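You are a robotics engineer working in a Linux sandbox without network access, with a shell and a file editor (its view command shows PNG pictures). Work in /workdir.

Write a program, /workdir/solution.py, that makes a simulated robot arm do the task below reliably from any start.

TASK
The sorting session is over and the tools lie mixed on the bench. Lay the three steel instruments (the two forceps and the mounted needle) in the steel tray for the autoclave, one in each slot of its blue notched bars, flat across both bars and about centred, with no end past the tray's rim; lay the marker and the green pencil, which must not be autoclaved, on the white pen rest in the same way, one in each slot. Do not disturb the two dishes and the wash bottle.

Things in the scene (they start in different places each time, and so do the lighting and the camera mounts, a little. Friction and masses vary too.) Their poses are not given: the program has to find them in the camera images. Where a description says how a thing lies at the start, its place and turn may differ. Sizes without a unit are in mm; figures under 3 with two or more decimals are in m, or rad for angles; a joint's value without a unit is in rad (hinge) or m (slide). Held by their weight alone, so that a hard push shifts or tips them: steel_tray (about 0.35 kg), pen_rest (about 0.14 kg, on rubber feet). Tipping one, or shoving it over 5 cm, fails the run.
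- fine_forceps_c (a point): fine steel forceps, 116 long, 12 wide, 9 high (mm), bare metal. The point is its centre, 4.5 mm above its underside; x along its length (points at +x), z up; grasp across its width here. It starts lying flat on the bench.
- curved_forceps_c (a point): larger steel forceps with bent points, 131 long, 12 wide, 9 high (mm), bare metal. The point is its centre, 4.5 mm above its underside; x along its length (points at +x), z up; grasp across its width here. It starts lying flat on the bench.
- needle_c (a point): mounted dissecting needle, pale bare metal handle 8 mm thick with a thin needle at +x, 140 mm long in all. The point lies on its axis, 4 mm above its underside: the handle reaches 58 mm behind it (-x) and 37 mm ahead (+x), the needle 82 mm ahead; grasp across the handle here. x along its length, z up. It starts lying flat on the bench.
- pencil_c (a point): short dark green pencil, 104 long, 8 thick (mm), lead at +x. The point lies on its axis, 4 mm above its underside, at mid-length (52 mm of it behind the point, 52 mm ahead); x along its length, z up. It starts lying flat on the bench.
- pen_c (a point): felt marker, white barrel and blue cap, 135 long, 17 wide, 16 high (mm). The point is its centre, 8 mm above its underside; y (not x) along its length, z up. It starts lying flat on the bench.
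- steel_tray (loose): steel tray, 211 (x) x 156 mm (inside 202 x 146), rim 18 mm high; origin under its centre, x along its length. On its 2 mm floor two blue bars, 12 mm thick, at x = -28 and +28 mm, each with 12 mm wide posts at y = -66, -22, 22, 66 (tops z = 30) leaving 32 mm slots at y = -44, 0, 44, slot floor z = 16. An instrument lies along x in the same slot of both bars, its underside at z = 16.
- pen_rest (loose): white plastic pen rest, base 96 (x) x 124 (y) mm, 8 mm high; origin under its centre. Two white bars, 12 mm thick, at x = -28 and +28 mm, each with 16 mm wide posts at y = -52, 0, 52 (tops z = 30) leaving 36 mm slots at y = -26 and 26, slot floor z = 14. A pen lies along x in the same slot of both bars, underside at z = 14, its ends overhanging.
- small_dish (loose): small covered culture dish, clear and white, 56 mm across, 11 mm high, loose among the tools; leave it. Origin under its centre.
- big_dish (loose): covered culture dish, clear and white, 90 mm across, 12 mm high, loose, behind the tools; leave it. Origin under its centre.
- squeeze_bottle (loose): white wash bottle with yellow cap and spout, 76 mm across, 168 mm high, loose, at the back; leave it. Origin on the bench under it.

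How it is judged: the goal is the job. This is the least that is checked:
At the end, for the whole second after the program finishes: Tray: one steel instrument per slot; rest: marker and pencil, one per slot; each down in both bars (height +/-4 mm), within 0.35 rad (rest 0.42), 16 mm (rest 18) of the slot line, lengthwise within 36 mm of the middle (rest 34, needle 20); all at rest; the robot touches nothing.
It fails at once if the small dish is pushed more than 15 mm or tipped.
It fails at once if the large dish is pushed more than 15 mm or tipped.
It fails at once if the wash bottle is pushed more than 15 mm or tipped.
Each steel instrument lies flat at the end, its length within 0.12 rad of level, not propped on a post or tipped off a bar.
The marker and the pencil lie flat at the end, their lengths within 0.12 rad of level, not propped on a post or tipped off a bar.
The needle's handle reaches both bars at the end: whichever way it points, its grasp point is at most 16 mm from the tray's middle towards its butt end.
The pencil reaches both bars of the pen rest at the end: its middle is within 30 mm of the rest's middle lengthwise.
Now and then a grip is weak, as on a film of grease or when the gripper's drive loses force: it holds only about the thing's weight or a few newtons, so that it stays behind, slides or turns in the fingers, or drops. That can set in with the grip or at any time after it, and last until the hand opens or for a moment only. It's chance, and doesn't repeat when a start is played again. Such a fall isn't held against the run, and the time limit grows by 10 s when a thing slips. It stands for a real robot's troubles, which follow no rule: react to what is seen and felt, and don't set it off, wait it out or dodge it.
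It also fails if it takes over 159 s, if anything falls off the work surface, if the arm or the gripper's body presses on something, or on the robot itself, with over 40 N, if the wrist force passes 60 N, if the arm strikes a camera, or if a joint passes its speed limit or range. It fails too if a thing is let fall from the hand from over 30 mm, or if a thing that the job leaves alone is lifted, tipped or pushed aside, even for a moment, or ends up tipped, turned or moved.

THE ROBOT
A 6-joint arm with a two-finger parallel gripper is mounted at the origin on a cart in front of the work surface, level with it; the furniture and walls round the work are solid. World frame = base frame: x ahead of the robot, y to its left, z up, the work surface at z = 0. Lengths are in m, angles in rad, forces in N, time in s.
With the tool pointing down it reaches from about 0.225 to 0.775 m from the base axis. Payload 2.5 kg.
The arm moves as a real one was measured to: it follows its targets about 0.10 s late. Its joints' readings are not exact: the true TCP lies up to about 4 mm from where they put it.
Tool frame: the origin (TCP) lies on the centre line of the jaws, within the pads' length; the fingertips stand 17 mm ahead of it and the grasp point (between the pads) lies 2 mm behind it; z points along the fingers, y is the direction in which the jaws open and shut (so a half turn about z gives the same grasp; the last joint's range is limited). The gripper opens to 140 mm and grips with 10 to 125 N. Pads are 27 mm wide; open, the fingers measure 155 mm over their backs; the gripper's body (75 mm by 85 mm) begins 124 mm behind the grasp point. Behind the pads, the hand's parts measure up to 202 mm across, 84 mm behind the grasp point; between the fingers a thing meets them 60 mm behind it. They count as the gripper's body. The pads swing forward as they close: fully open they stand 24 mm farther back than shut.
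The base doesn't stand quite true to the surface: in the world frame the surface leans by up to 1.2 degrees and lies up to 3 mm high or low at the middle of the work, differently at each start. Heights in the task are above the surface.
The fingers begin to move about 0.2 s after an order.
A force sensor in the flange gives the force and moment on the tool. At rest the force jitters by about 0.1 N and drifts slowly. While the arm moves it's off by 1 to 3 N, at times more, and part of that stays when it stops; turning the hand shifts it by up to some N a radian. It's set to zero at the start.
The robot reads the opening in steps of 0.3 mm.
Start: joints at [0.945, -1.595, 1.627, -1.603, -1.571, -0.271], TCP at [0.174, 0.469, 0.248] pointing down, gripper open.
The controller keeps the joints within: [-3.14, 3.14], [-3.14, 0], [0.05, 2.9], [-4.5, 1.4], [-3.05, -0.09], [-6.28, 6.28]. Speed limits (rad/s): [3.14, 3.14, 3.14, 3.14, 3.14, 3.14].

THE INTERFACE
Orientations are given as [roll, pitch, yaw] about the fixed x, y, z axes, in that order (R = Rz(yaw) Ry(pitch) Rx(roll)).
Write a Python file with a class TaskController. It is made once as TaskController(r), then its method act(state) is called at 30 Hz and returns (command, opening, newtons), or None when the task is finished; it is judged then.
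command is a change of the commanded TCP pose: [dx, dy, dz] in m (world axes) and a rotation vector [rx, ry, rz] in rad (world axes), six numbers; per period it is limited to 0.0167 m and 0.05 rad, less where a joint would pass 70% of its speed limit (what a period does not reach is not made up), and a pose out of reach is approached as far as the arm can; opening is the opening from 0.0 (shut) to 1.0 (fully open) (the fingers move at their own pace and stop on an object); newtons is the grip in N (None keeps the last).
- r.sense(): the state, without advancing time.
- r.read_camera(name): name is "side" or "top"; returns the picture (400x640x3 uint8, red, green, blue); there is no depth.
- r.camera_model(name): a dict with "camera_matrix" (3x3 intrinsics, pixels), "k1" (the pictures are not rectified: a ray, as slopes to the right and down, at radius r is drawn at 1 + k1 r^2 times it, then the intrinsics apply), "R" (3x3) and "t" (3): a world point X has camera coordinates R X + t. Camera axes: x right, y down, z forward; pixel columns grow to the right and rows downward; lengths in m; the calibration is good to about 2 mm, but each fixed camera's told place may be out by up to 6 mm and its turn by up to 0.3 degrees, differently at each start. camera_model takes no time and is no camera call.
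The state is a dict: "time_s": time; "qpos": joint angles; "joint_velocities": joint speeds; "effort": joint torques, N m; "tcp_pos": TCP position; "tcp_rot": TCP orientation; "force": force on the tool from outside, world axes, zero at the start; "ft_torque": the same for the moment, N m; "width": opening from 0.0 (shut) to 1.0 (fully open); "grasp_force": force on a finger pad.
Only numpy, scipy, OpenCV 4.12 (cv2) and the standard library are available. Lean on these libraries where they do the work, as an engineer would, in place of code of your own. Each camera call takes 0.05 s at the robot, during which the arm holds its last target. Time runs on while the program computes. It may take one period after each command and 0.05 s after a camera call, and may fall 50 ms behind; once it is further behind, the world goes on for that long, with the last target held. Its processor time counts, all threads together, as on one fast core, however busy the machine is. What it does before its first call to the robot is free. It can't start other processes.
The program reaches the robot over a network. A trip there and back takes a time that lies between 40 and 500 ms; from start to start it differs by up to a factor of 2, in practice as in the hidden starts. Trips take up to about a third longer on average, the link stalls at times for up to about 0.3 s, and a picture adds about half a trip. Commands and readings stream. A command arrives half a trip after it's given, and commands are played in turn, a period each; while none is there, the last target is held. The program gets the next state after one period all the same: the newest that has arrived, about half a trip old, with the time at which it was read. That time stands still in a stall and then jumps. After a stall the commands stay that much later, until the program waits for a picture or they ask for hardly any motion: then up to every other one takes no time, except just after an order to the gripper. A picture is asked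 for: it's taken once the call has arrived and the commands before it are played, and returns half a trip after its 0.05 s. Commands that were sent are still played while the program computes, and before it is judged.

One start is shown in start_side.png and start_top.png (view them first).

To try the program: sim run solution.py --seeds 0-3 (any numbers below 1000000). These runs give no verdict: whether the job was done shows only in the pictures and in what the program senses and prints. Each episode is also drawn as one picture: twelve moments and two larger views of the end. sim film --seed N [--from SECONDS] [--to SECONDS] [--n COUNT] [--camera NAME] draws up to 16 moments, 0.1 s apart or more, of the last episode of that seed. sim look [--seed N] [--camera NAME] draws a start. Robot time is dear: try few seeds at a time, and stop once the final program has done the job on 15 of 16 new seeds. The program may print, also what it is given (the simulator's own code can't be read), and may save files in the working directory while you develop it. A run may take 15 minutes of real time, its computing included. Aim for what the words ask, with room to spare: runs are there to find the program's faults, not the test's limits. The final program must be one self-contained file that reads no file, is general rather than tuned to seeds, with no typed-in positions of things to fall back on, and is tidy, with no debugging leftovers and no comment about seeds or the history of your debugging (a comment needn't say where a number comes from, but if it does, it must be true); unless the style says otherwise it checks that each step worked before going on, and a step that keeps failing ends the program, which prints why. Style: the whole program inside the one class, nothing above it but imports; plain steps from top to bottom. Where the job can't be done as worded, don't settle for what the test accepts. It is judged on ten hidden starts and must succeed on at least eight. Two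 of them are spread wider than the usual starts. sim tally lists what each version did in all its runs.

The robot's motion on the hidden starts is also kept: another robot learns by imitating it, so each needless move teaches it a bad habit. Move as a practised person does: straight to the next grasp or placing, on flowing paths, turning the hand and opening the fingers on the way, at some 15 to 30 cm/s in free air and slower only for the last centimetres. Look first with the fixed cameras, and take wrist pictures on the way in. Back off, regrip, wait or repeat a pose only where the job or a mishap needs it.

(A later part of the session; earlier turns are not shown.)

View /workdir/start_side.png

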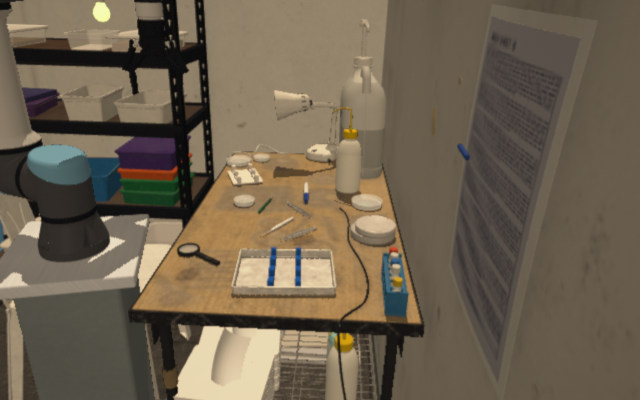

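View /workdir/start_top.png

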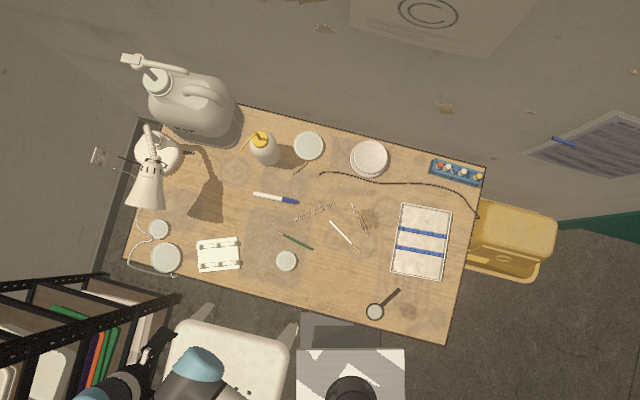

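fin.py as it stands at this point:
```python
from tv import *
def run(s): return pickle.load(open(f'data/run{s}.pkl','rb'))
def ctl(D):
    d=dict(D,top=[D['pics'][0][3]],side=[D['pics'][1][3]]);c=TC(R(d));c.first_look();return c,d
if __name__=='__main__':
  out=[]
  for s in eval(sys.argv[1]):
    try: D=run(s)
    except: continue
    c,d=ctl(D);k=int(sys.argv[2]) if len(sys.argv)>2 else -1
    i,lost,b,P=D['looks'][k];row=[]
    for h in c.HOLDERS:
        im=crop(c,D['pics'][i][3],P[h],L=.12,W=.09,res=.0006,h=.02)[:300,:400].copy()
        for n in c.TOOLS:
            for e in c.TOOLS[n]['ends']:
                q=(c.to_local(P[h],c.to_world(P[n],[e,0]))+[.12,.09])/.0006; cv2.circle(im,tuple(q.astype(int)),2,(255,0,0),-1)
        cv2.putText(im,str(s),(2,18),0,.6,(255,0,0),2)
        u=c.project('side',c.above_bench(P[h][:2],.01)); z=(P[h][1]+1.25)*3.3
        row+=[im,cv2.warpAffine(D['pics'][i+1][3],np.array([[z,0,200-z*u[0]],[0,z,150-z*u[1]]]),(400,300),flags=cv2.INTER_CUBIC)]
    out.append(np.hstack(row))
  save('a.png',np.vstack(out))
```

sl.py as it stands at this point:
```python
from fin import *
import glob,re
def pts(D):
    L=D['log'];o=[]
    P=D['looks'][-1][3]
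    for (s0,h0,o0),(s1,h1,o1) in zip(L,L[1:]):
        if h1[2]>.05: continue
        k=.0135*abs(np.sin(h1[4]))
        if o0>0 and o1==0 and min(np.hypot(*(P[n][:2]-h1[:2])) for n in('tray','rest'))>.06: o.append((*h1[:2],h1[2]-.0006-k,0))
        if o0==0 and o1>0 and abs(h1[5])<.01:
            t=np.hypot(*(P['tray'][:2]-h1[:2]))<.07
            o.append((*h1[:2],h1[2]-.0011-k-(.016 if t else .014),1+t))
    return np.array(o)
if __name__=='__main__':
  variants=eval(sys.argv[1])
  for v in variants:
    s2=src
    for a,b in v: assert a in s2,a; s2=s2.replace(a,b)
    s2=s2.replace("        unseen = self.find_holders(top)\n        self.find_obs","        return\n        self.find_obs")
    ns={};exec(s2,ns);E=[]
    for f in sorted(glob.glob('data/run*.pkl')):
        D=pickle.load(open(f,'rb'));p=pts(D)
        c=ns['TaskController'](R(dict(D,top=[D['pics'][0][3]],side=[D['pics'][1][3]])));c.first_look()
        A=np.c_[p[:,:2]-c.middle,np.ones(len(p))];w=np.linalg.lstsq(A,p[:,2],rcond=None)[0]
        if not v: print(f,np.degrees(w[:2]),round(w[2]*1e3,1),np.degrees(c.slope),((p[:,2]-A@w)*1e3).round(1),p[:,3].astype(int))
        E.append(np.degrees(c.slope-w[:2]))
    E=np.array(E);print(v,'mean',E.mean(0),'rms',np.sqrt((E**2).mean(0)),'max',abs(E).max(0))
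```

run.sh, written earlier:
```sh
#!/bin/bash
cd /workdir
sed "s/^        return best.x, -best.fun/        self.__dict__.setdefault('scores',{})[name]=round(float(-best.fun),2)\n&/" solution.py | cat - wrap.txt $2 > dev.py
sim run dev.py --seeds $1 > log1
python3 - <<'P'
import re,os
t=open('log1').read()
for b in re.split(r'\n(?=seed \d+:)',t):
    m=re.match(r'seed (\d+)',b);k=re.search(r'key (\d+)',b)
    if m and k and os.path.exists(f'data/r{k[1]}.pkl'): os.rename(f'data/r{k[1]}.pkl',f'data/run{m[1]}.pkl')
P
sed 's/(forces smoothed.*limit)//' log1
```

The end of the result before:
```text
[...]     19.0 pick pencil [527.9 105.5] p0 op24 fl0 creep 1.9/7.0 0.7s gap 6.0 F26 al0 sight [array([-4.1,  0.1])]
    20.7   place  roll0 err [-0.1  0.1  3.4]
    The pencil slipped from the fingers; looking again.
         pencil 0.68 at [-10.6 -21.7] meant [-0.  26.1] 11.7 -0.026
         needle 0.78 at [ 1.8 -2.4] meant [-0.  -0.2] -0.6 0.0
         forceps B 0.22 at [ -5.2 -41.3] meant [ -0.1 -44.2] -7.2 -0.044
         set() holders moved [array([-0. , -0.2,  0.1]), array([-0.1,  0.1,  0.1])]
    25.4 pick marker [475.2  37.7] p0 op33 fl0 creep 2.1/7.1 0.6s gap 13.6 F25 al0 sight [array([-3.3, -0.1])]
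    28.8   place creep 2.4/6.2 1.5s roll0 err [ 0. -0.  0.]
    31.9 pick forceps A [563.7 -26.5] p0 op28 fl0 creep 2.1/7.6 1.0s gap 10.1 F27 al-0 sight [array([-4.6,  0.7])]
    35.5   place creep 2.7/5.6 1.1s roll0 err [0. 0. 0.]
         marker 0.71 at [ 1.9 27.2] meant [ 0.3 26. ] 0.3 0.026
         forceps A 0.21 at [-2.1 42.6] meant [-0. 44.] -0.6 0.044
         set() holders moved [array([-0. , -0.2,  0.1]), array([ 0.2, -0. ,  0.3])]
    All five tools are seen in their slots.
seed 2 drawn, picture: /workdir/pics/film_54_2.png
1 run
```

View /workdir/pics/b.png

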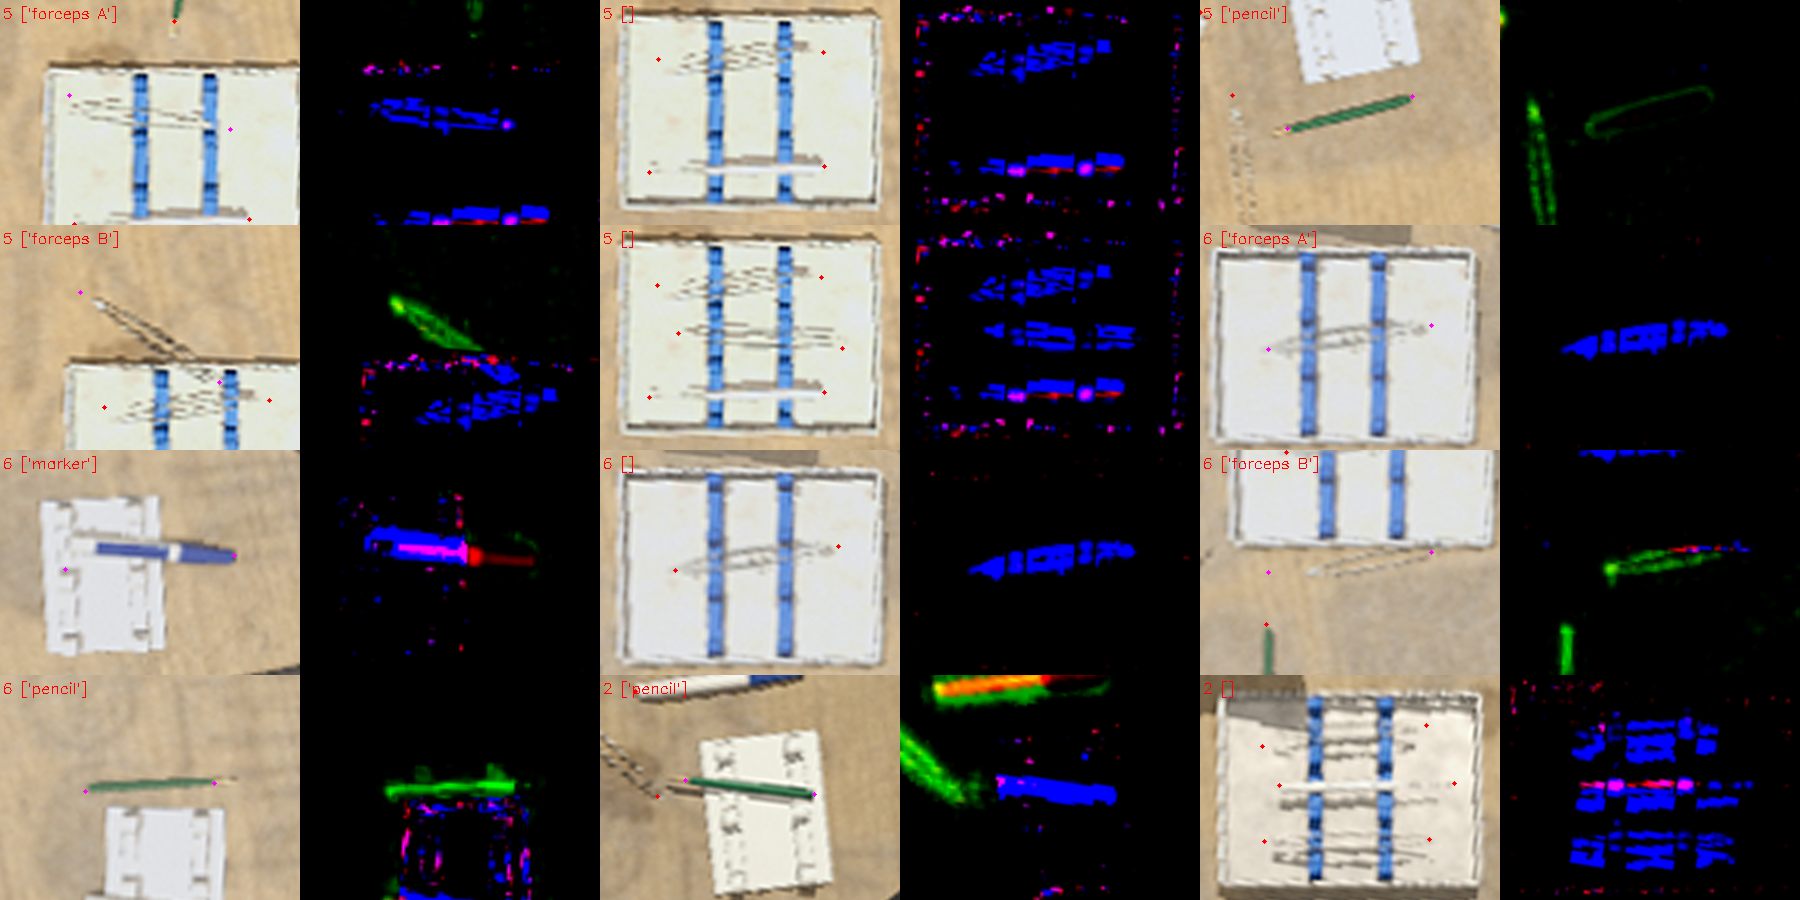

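```bash
cd /workdir; export OMP_NUM_THREADS=1; cat > still.txt <<'E'

_B2=TaskController
class TaskController(_B2):
    def job(s):
        yield from super().job()
        a=s.r.read_camera('top').astype(float); yield from s.hold(25); b=s.r.read_camera('top').astype(float)
        d=s.mapper('top',.02)(np.abs(a-b).mean(2))*(s.footprint('tray',0)+s.footprint('rest',.02)>0); print('still: max diff',d.max().round())
E
for s in 33 24 18 22; do ./run.sh $s-$s still.txt; done; python3 fin.py '[33,24,18,22]'; mkdir -p inj; mv data/run[2-6].pkl inj/; python3 sl.py '[[]]'
```

View /workdir/pics/a.png

```text
seed 33: stopped at 31.40 s: the force at the wrist passed 60 N (31.4 s, 1.27 s of it while the program computed)
  peaks : {'wrist_N': 62.91, 'joint_speed': 0.45}
  printed:
    key 985440
    8.6 pick needle [413.  124.3] p0 op36 fl12 creep 19.4/26.0 4.2s gap 5.7 F27 al-0 sight [array([ 0.2, -0. ])]
    12.9   place creep 7.4/22.8 1.8s roll0 err [0. 0. 0.]
         needle 0.57 at [ 0.5 47.1] meant [ 0.2 44.1] -0.2 0.044
         forceps A 0.38 at [ -39.4 -192.9] meant [ -36.7 -193.2] -8.3 None
         forceps B 0.39 at [  -4.4 -272.2] meant [ -11.  -277.7] 39.9 None
         set() holders moved [array([0.1, 0.1, 0.1]), array([-0., -0., -0.])]
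    19.8 pick forceps B [490.4  92.4] p0 op28 fl0 creep 7.4/21.0 1.8s gap 10.1 F27 al-0 sight [array([0.6, 0. ])]
    23.4   place creep 4.2/8.8 1.4s roll0 err [-0. -0.  0.]
    26.2 pick forceps A [517.7  10.1] p0 op28 fl0 creep 2.0/7.1 0.7s gap 10.1 F27 al0 sight [array([1. , 0.1])]
    29.1   place creep 3.0/6.5 1.1s roll0 err [-0.  0.  0.]
seed 33 drawn, picture: /workdir/pics/film_55_33.png
1 run
seed 24: ran (40.53 s, 1.32 s of it while the program computed)
  peaks : {'wrist_N': 21.01, 'joint_speed': 0.48}
  printed:
    key 871219
    5.8 pick pencil [365.  213.2] p0 op36 fl0 creep 7.4/21.0 1.7s gap 6.0 F26 al4 sight [array([ 4.5, -5.8])]
    9.6   place creep 3.2/9.4 1.3s roll18 err [0. 0. 0.]
    12.7 pick forceps B [550.6 225.4] p0 op28 fl0 creep 2.7/9.2 0.8s gap 10.1 F27 al0 sight [array([ 4.6, -6.6])]
    16.0   place creep 0.7/11.0 0.6s roll0 err [-0. -0.  0.]
    19.1 pick needle [418.2  34.4] p0 op24 fl0 creep 3.7/9.3 1.0s gap 5.7 F26 al-0 sight [array([ 5. , -6.7])]
    22.3   place creep 3.1/6.3 1.4s roll0 err [ 0. -0.  0.]
    25.2 pick forceps A [440.1 109.7] p0 op28 fl0 creep 2.1/7.0 0.7s gap 10.1 F27 al-0 sight [array([ 5. , -6.2])]
    28.6   place creep 3.1/5.5 1.5s roll0 err [ 0. -0.  0.]
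    32.0 pick marker [595.3  52.9] p0 op33 fl0 creep 2.8/8.7 0.9s gap 13.9 F25 al0 sight [array([ 4.3, -6.5])]
    35.8   place creep 1.6/7.5 1.2s roll0 err [-0.  0. -0.]
         pencil 0.61 at [  2.2 -26.4] meant [  0.9 -26.1] -0.9 -0.026
         marker 0.66 at [ 0.1 23.6] meant [-0.2 25.9] 0.5 0.026
         needle 0.5 at [-2.3 -0.7] meant [0.1 0. ] -0.6 0.0
         forceps A 0.18 at [ 1.7 41.5] meant [ 0.1 44. ] -0.2 0.044
         forceps B 0.28 at [ -3.8 -44.1] meant [  0.1 -44. ] -0.6 -0.044
         set() holders moved [array([-0.1, -0. ,  0. ]), array([-0.2, -0. , -0.2])]
    All five tools are seen in their slots.
    still: max diff 7.0
seed 24 drawn, picture: /workdir/pics/film_56_24.png
1 run
seed 18: ran (39.58 s, 1.15 s of it while the program computed)
  peaks : {'wrist_N': 16.48, 'joint_speed': 0.51}
  printed:
    key 724522
    5.8 pick marker [414.4 152.1] p0 op45 fl0 creep 7.1/21.0 1.7s gap 13.6 F26 al-1 sight [array([-2.3, -2.9])]
    9.4   place creep 3.1/8.5 1.3s roll0 err [-0.  0.  0.]
    12.2 pick forceps B [539. 132.] p0 op28 fl0 creep 2.3/7.9 0.7s gap 10.1 F27 al-0 sight [array([-2.1, -3.2])]
    16.2   place creep 4.6/11.2 1.3s roll0 err [-0. -0. -0.]
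    19.5 pick needle [472.4  31.3] p0 op24 fl0 creep 2.4/7.8 0.8s gap 5.7 F26 al-0 sight [array([-1.8, -3.9])]
    22.7   place creep 2.6/8.1 0.9s roll0 err [-0.  0. -0.]
    25.8 pick forceps A [551.5   0.8] p0 op28 fl0 creep 1.7/7.1 0.6s gap 10.1 F27 al0 sight [array([-2. , -3.8])]
    29.1   place creep 3.3/7.0 1.1s roll0 err [-0. -0.  0.]
    31.7 pick pencil [462.8 -42.7] p0 op24 fl0 creep 1.9/6.9 0.6s gap 6.0 F26 al0 sight [array([-1.9, -4.6])]
    34.8   place creep -1.4/6.7 0.5s roll0 err [0.  0.  0.1]
         pencil 0.58 at [  3.  -27.3] meant [  0.  -26.1] -1.3 -0.026
         marker 0.68 at [ 3.7 26.8] meant [ 0.  25.9] 3.2 0.026
         needle 0.88 at [-2.5 -0.6] meant [0. 0.] -0.5 0.0
         forceps B 0.34 at [ 1.7 40.5] meant [ 0. 44.] 0.5 0.044
         set() holders moved [array([ 0., -0.,  0.]), array([-0.,  0.,  0.])]
    All five tools are seen in their slots.
    still: max diff 6.0
seed 18 drawn, picture: /workdir/pics/film_57_18.png
1 run
seed 22: ran (44.75 s, 1.28 s of it while the program computed)
  peaks : {'wrist_N': 24.42, 'joint_speed': 0.6}
  printed:
    key 282084
    7.1 pick pencil [394.5 181.4] p0 op36 fl0 creep 8.9/21.0 2.8s gap 6.0 F27 al-1 sight [array([2.1, 3.1])]
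    10.4   place creep 2.0/8.8 1.1s roll0 err [ 0. -0.  0.]
    13.3 pick forceps A [504.7 196.8] p0 op28 fl0 creep 1.7/7.7 0.7s gap 10.1 F27 al0 sight [array([1.9, 3. ])]
    17.7   place creep 5.7/11.1 1.7s roll0 err [ 0. -0.  0.]
    21.0 pick marker [543.8   6.4] p0 op33 fl0 creep 3.1/9.3 1.1s gap 13.9 F25 al0 sight [array([2.5, 3.5])]
    25.0   place creep 1.5/6.4 1.5s roll0 err [-0. -0.  0.]
    28.1 pick forceps B [656.3 245.1] p-24 op28 fl0 creep 1.8/8.6 0.7s gap 10.1 F26 al0 sight []
    32.6   place creep 4.4/6.8 1.7s roll0 err [-0.  0. -0.]
    36.2 pick needle [453.1  76.8] p0 op24 fl0 creep 2.7/7.7 0.9s gap 5.7 F26 al0 sight [array([2.7, 2.7])]
    39.9   place creep 3.0/6.1 1.2s roll0 err [0. 0. 0.]
         pencil 0.52 at [ 2.4 25. ] meant [-0.2 25.9] -0.7 0.026
         marker 0.67 at [  3.1 -24.5] meant [ -0.4 -26.1] 2.5 -0.026
         needle 0.57 at [ 3.  43.5] meant [-0.  44.1] -0.4 0.044
         forceps A 0.18 at [  1.6 -47.6] meant [  0.  -43.9] 5.0 -0.044
         forceps B 0.24 at [-9.5  2.3] meant [0.3 0.1] -1.0 0.0
         set() holders moved [array([-0. , -0.2, -0. ]), array([0.3, 0.1, 0.3])]
    All five tools are seen in their slots.
    still: max diff 5.0
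seed 22 drawn, picture: /workdir/pics/film_58_22.png
1 run
data/run0.pkl [0.368 0.623] 4.4 [0.019 0.557] [ 0.  -0.2  0.4 -0.3  0.3 -0.5  0.3 -0.5  0.5] [0 0 2 0 2 0 1 0 1]
data/run1.pkl [-0.789  0.084] 2.3 [-0.722 -0.142] [-0.4 -0.   1.5  0.1  0.9  0.4  0.6 -0.2  0.3 -0.3 -2.9] [0 0 2 0 2 0 1 0 1 0 2]
data/run15.pkl [0.203 0.988] -1.2 [0.075 0.767] [-0.   0.1 -0.2  0.3  0.3  0.3 -0.3 -0.  -0.3 -0.5  0.4] [0 2 0 1 0 2 0 2 0 1 1]
data/run18.pkl [1.817 0.284] 3.0 [1.055 0.283] [ 0.2 -1.  -1.3  0.5 -0.4  0.9 -1.2 -0.3 -0.1  2.7] [0 1 0 2 0 2 0 2 0 1]
data/run20.pkl [ 0.838 -0.734] 1.4 [ 0.691 -1.001] [-0.2 -0.2  0.4  0.   0.1 -0.2  0.5 -0.1 -0.2] [0 0 1 0 2 0 2 0 2]
data/run22.pkl [-0.222 -0.244] 0.7 [-0.547 -0.416] [-0.2  0.5 -0.3  0.4 -0.2  0.3 -0.5 -0.3 -0.2  0.4] [0 1 0 2 0 1 0 2 0 2]
data/run24.pkl [1.016 0.781] 2.3 [0.888 0.828] [-0.3 -0.3  4.1 -0.9 -1.  -0.8 -1.4 -1.   1.7] [0 0 2 0 2 0 2 0 1]
data/run25.pkl [-0.55  -0.081] 2.7 [-0.738 -0.4  ] [ 0.  -2.9  0.6  2.4  0.3 -0.4 -0.2 -0.2  0.4 -0. ] [0 1 0 1 0 2 0 2 0 2]
data/run33.pkl [ 0.019 -0.276] 2.8 [-0.807 -0.275] [0. 0.] [0 2]
[] mean [-0.309 -0.136] rms [0.42  0.185] max [0.826 0.32 ]
```

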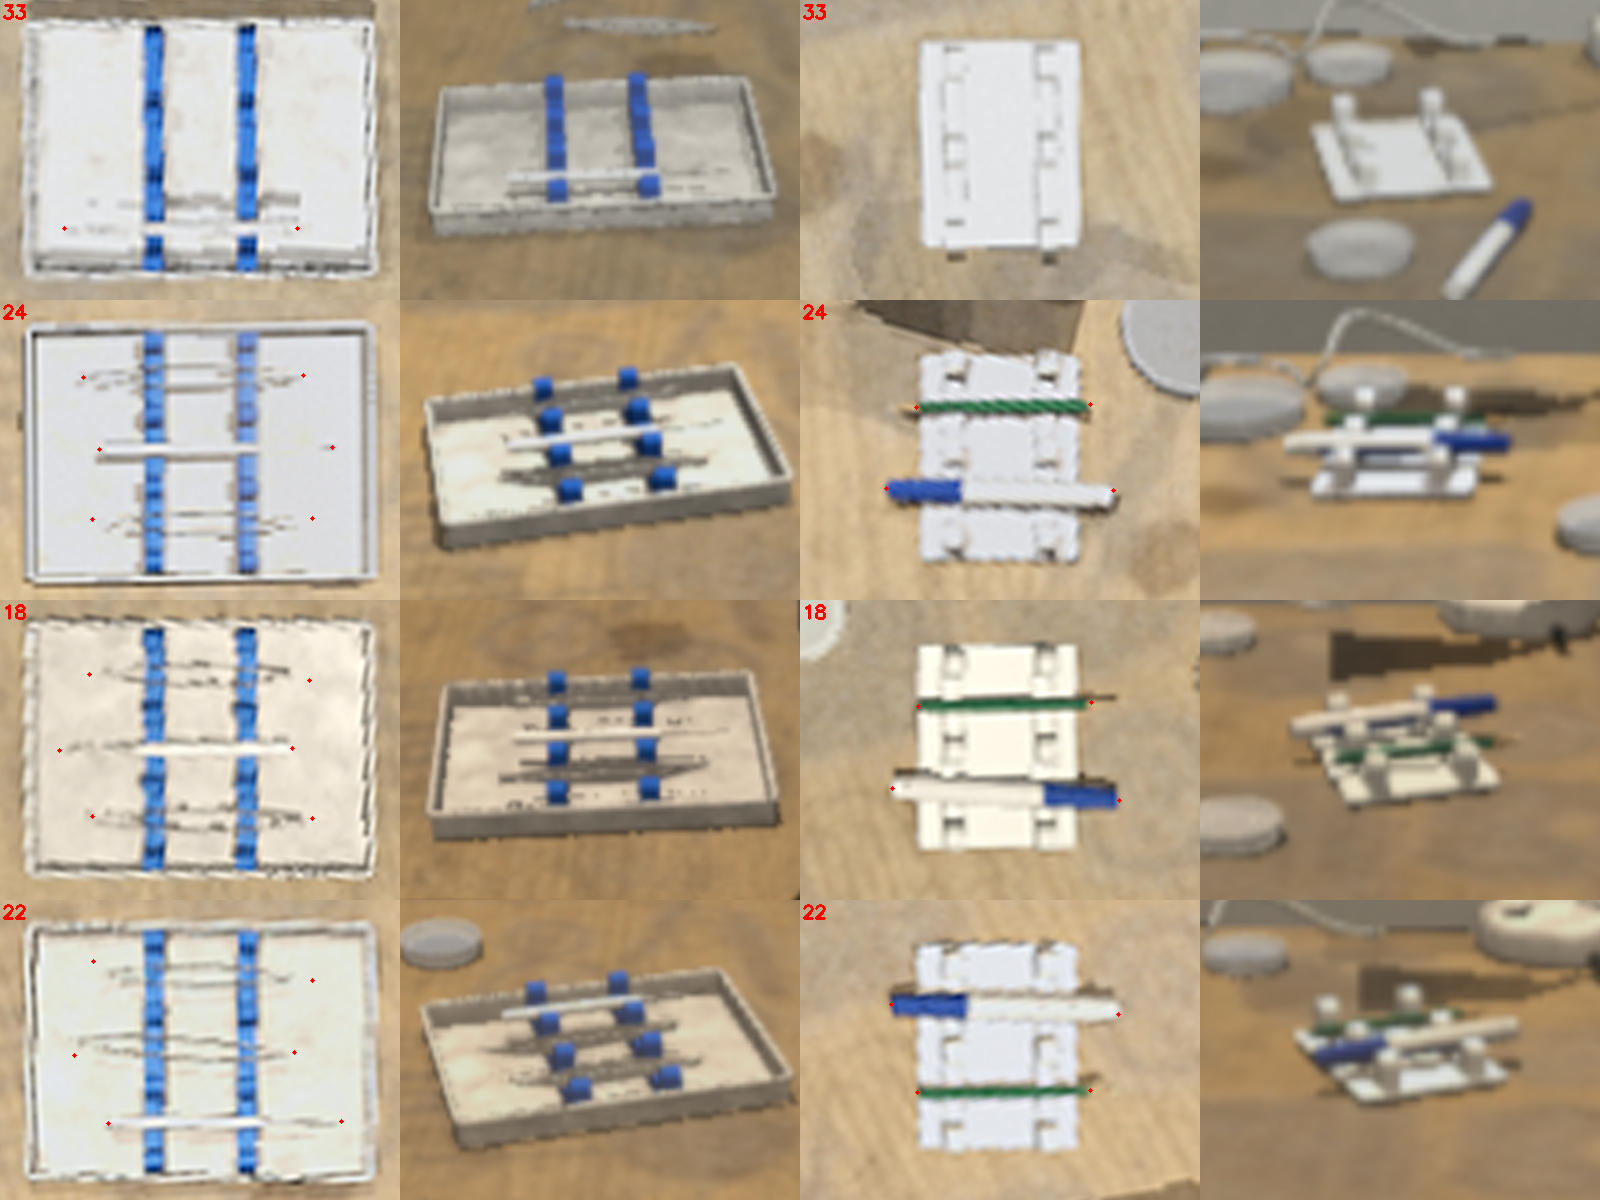

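```bash
cd /workdir; export OMP_NUM_THREADS=1; python3 -c "
from fin import *
for s,a,b in ((24,15.0,15.9),(18,33.9,34.7)):
 for st,h,o in run(s)['log']:
  if a<st['time_s']<b: print(round(st['time_s'],2),round(h[2]*1e3,1),round(st['tcp_pos'][2]*1e3-17,1),st['force'].round(1),round(st['width']*140,1),round(st['grasp_force'],1))
out=[]
for s in (33,6,15,25,20,31):
  d=load(s);c=TC(R(d));c.first_look();l,co,g=c.colours('top');p=np.array([.67,0.02,-np.pi/2])
  f=lambda im:crop(c,im,p,L=.16,W=.08,res=.0008,h=.004)[::-1]
  G=lambda x:np.repeat(x[...,None],3,2)
  out+=[f(d['top'][0]),crop(c,d['side'][0],p,'side',L=.16,W=.08,res=.0008,h=.004)[::-1],G(f(c.morph(l,cv2.MORPH_BLACKHAT,7))*120),G(f(c.morph(co,cv2.MORPH_TOPHAT,7))*300)]
save('a.png',tile(out,4))
"; sim film --seed 33 --from 30.8 --to 31.4 --n 4 --camera side
```

View /workdir/pics/a.png

```text
15.02 22.4 27.4 [ 2.4  3.  -0.5] 9.8 31.1
15.05 21.4 25.6 [ 2.4  3.2 -0.6] 9.8 31.1
15.08 20.4 24.4 [ 3.1  3.  -0.4] 9.8 31.1
15.12 19.7 23.5 [ 3.2  3.  -0.2] 9.8 31.1
15.15 19.7 23.0 [2.7 3.1 0.3] 9.8 31.1
15.18 19.7 22.7 [3.  3.1 0.4] 9.8 31.1
15.22 19.7 22.2 [2.8 2.8 0.7] 9.8 31.1
15.25 19.7 21.5 [3.1 3.1 0.5] 9.8 31.1
15.28 19.7 20.8 [2.8 3.1 0.2] 9.8 31.1
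15.32 19.4 20.2 [ 2.4  3.  -0. ] 9.8 31.1
15.35 19.1 19.9 [2.4 2.6 0.2] 9.8 31.1
15.38 18.9 19.8 [2.5 2.6 0.1] 9.8 31.1
15.42 18.6 19.7 [2.5 2.7 0.2] 9.8 31.1
15.45 18.6 19.7 [2.5 2.8 0. ] 9.8 31.1
15.47 18.5 19.6 [2.7 2.9 0.3] 9.8 31.1
15.52 18.3 19.4 [2.6 2.9 1.1] 9.8 31.2
15.54 18.2 19.3 [2.5 2.9 1.5] 9.8 31.2
15.58 19.5 19.0 [2.2 3.2 2.6] 9.8 31.3
15.62 19.5 18.9 [2.1 3.  3. ] 9.8 31.4
15.63 19.5 18.9 [2.1 3.  3.5] 9.8 31.4
15.68 19.5 18.7 [2.  3.3 4.1] 9.8 31.5
15.71 19.5 18.7 [1.9 3.1 4.4] 9.8 31.5
15.75 19.5 18.9 [2.9 2.9 2.5] 9.8 31.3
15.78 19.5 19.3 [2.8 3.  1.2] 9.8 31.2
15.82 19.5 19.4 [2.8 2.7 0.4] 9.8 31.2
15.84 19.5 19.5 [2.5 2.7 0.3] 9.8 31.1
15.88 19.5 19.5 [2.6 2.7 0.4] 9.8 31.1
33.93 26.5 44.9 [ 3.4 -6.3  1.2] 5.4 29.3
33.98 26.5 40.8 [ 3.3 -6.   0.3] 5.4 29.3
34.01 26.5 37.6 [ 3.7 -5.7  0.1] 5.4 29.3
34.04 26.5 34.8 [ 3.5 -6.  -0.1] 5.4 29.3
34.07 26.5 32.8 [ 3.5 -6.2 -0. ] 5.4 29.3
34.1 25.7 30.7 [ 3.6 -6.2 -0.4] 5.4 29.3
34.13 24.7 29.1 [ 3.7 -6.  -0.3] 5.4 29.3
34.17 23.7 27.6 [ 3.6 -6.  -0.3] 5.4 29.3
34.21 22.7 26.9 [ 3.7 -5.8 -0.1] 5.4 29.3
34.24 22.4 26.6 [ 3.8 -6.3  0.2] 5.4 29.3
34.27 22.4 26.4 [ 3.9 -6.3  0.9] 5.4 29.3
34.31 22.4 26.0 [ 3.7 -5.9  1. ] 5.4 29.3
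34.34 22.4 25.3 [ 3.7 -6.2  0.5] 5.4 29.3
34.38 22.4 24.5 [ 3.3 -6.1  1.6] 5.4 29.4
34.41 24.2 23.7 [ 1.4 -6.7  8.3] 5.4 30.0
34.44 24.2 23.5 [ 0.3 -7.1 14.1] 5.4 30.5
34.48 24.2 23.5 [ 0.5 -6.9 13.7] 5.4 30.4
34.51 24.2 23.5 [ 0.4 -7.1 13.1] 5.4 30.4
34.54 24.2 23.7 [ 2.8 -5.9  7.1] 5.4 29.9
34.58 24.2 24.1 [ 4.  -6.2  3.2] 5.4 29.5
34.61 24.2 24.3 [ 3.6 -6.4  1.9] 5.4 29.4
34.63 24.2 24.4 [ 3.8 -6.3  1.7] 5.4 29.4
34.67 24.2 24.4 [ 3.5 -6.1  1.3] 5.4 29.4
picture: /workdir/pics/part_1_33.png
```

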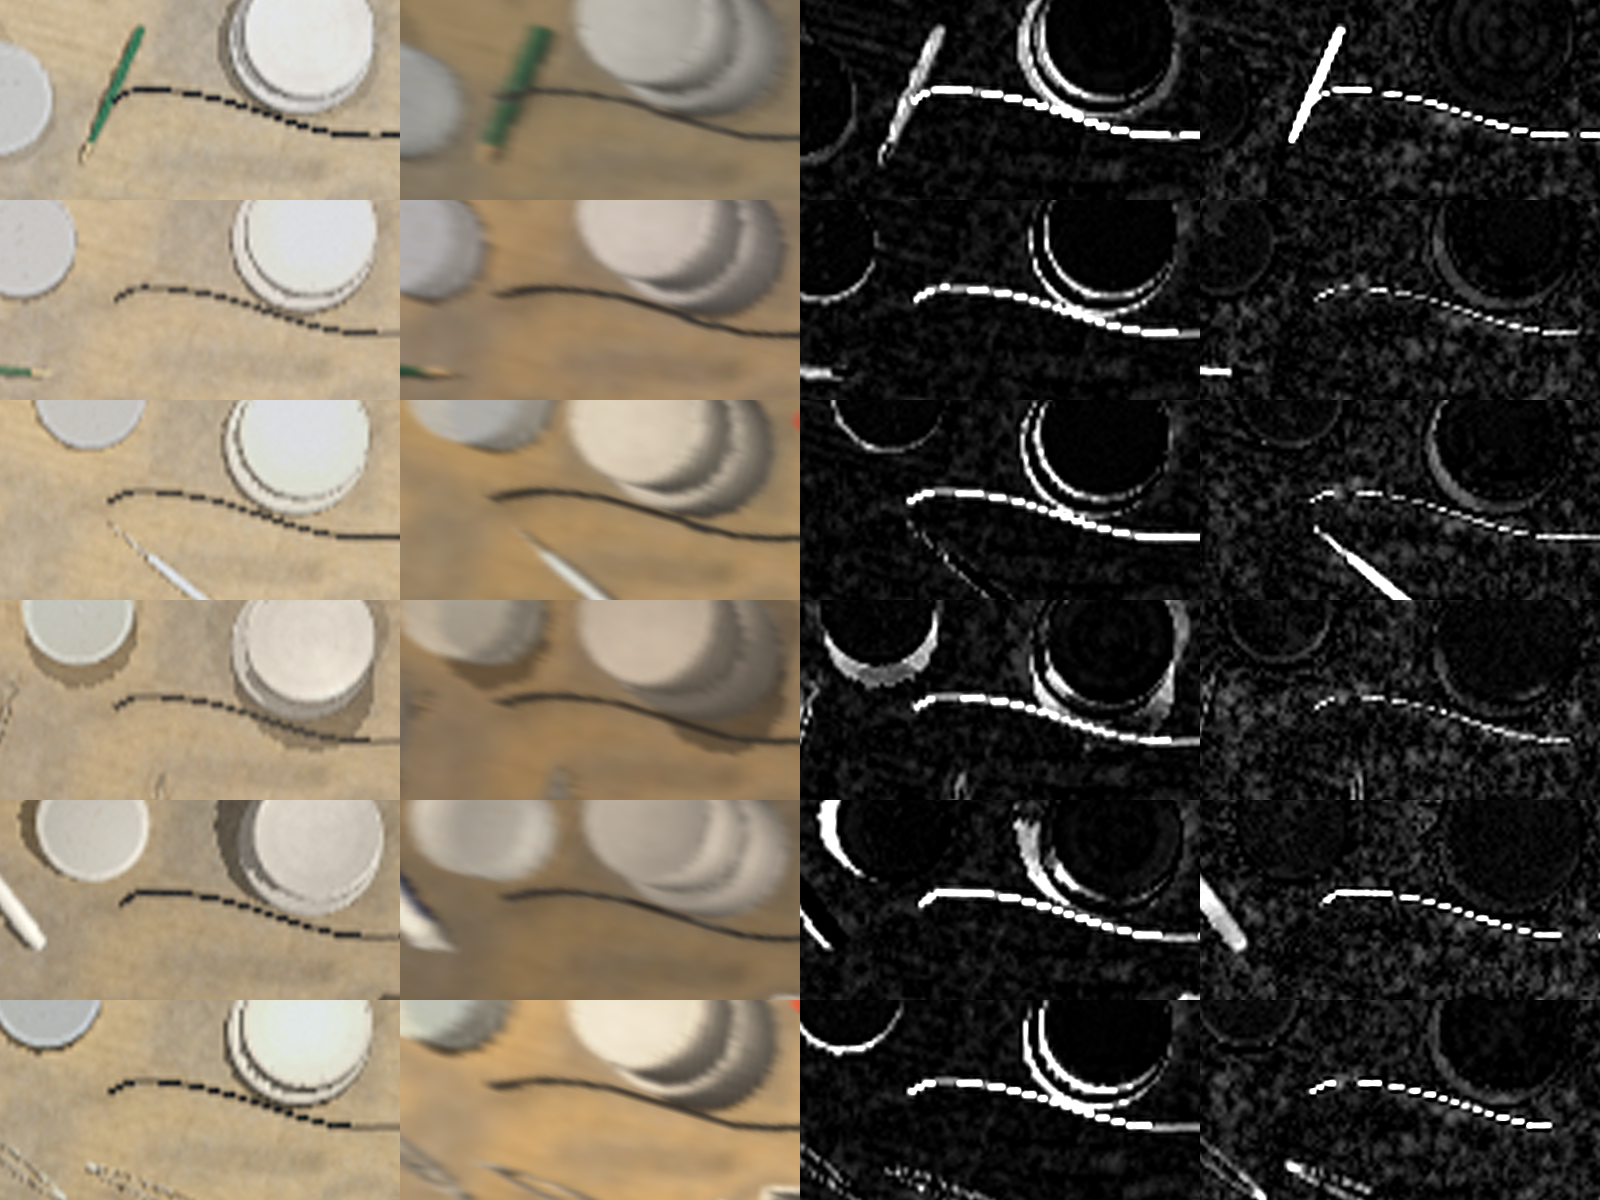

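View /workdir/pics/part_1_33.png

View /workdir/pics/film_55_33.png

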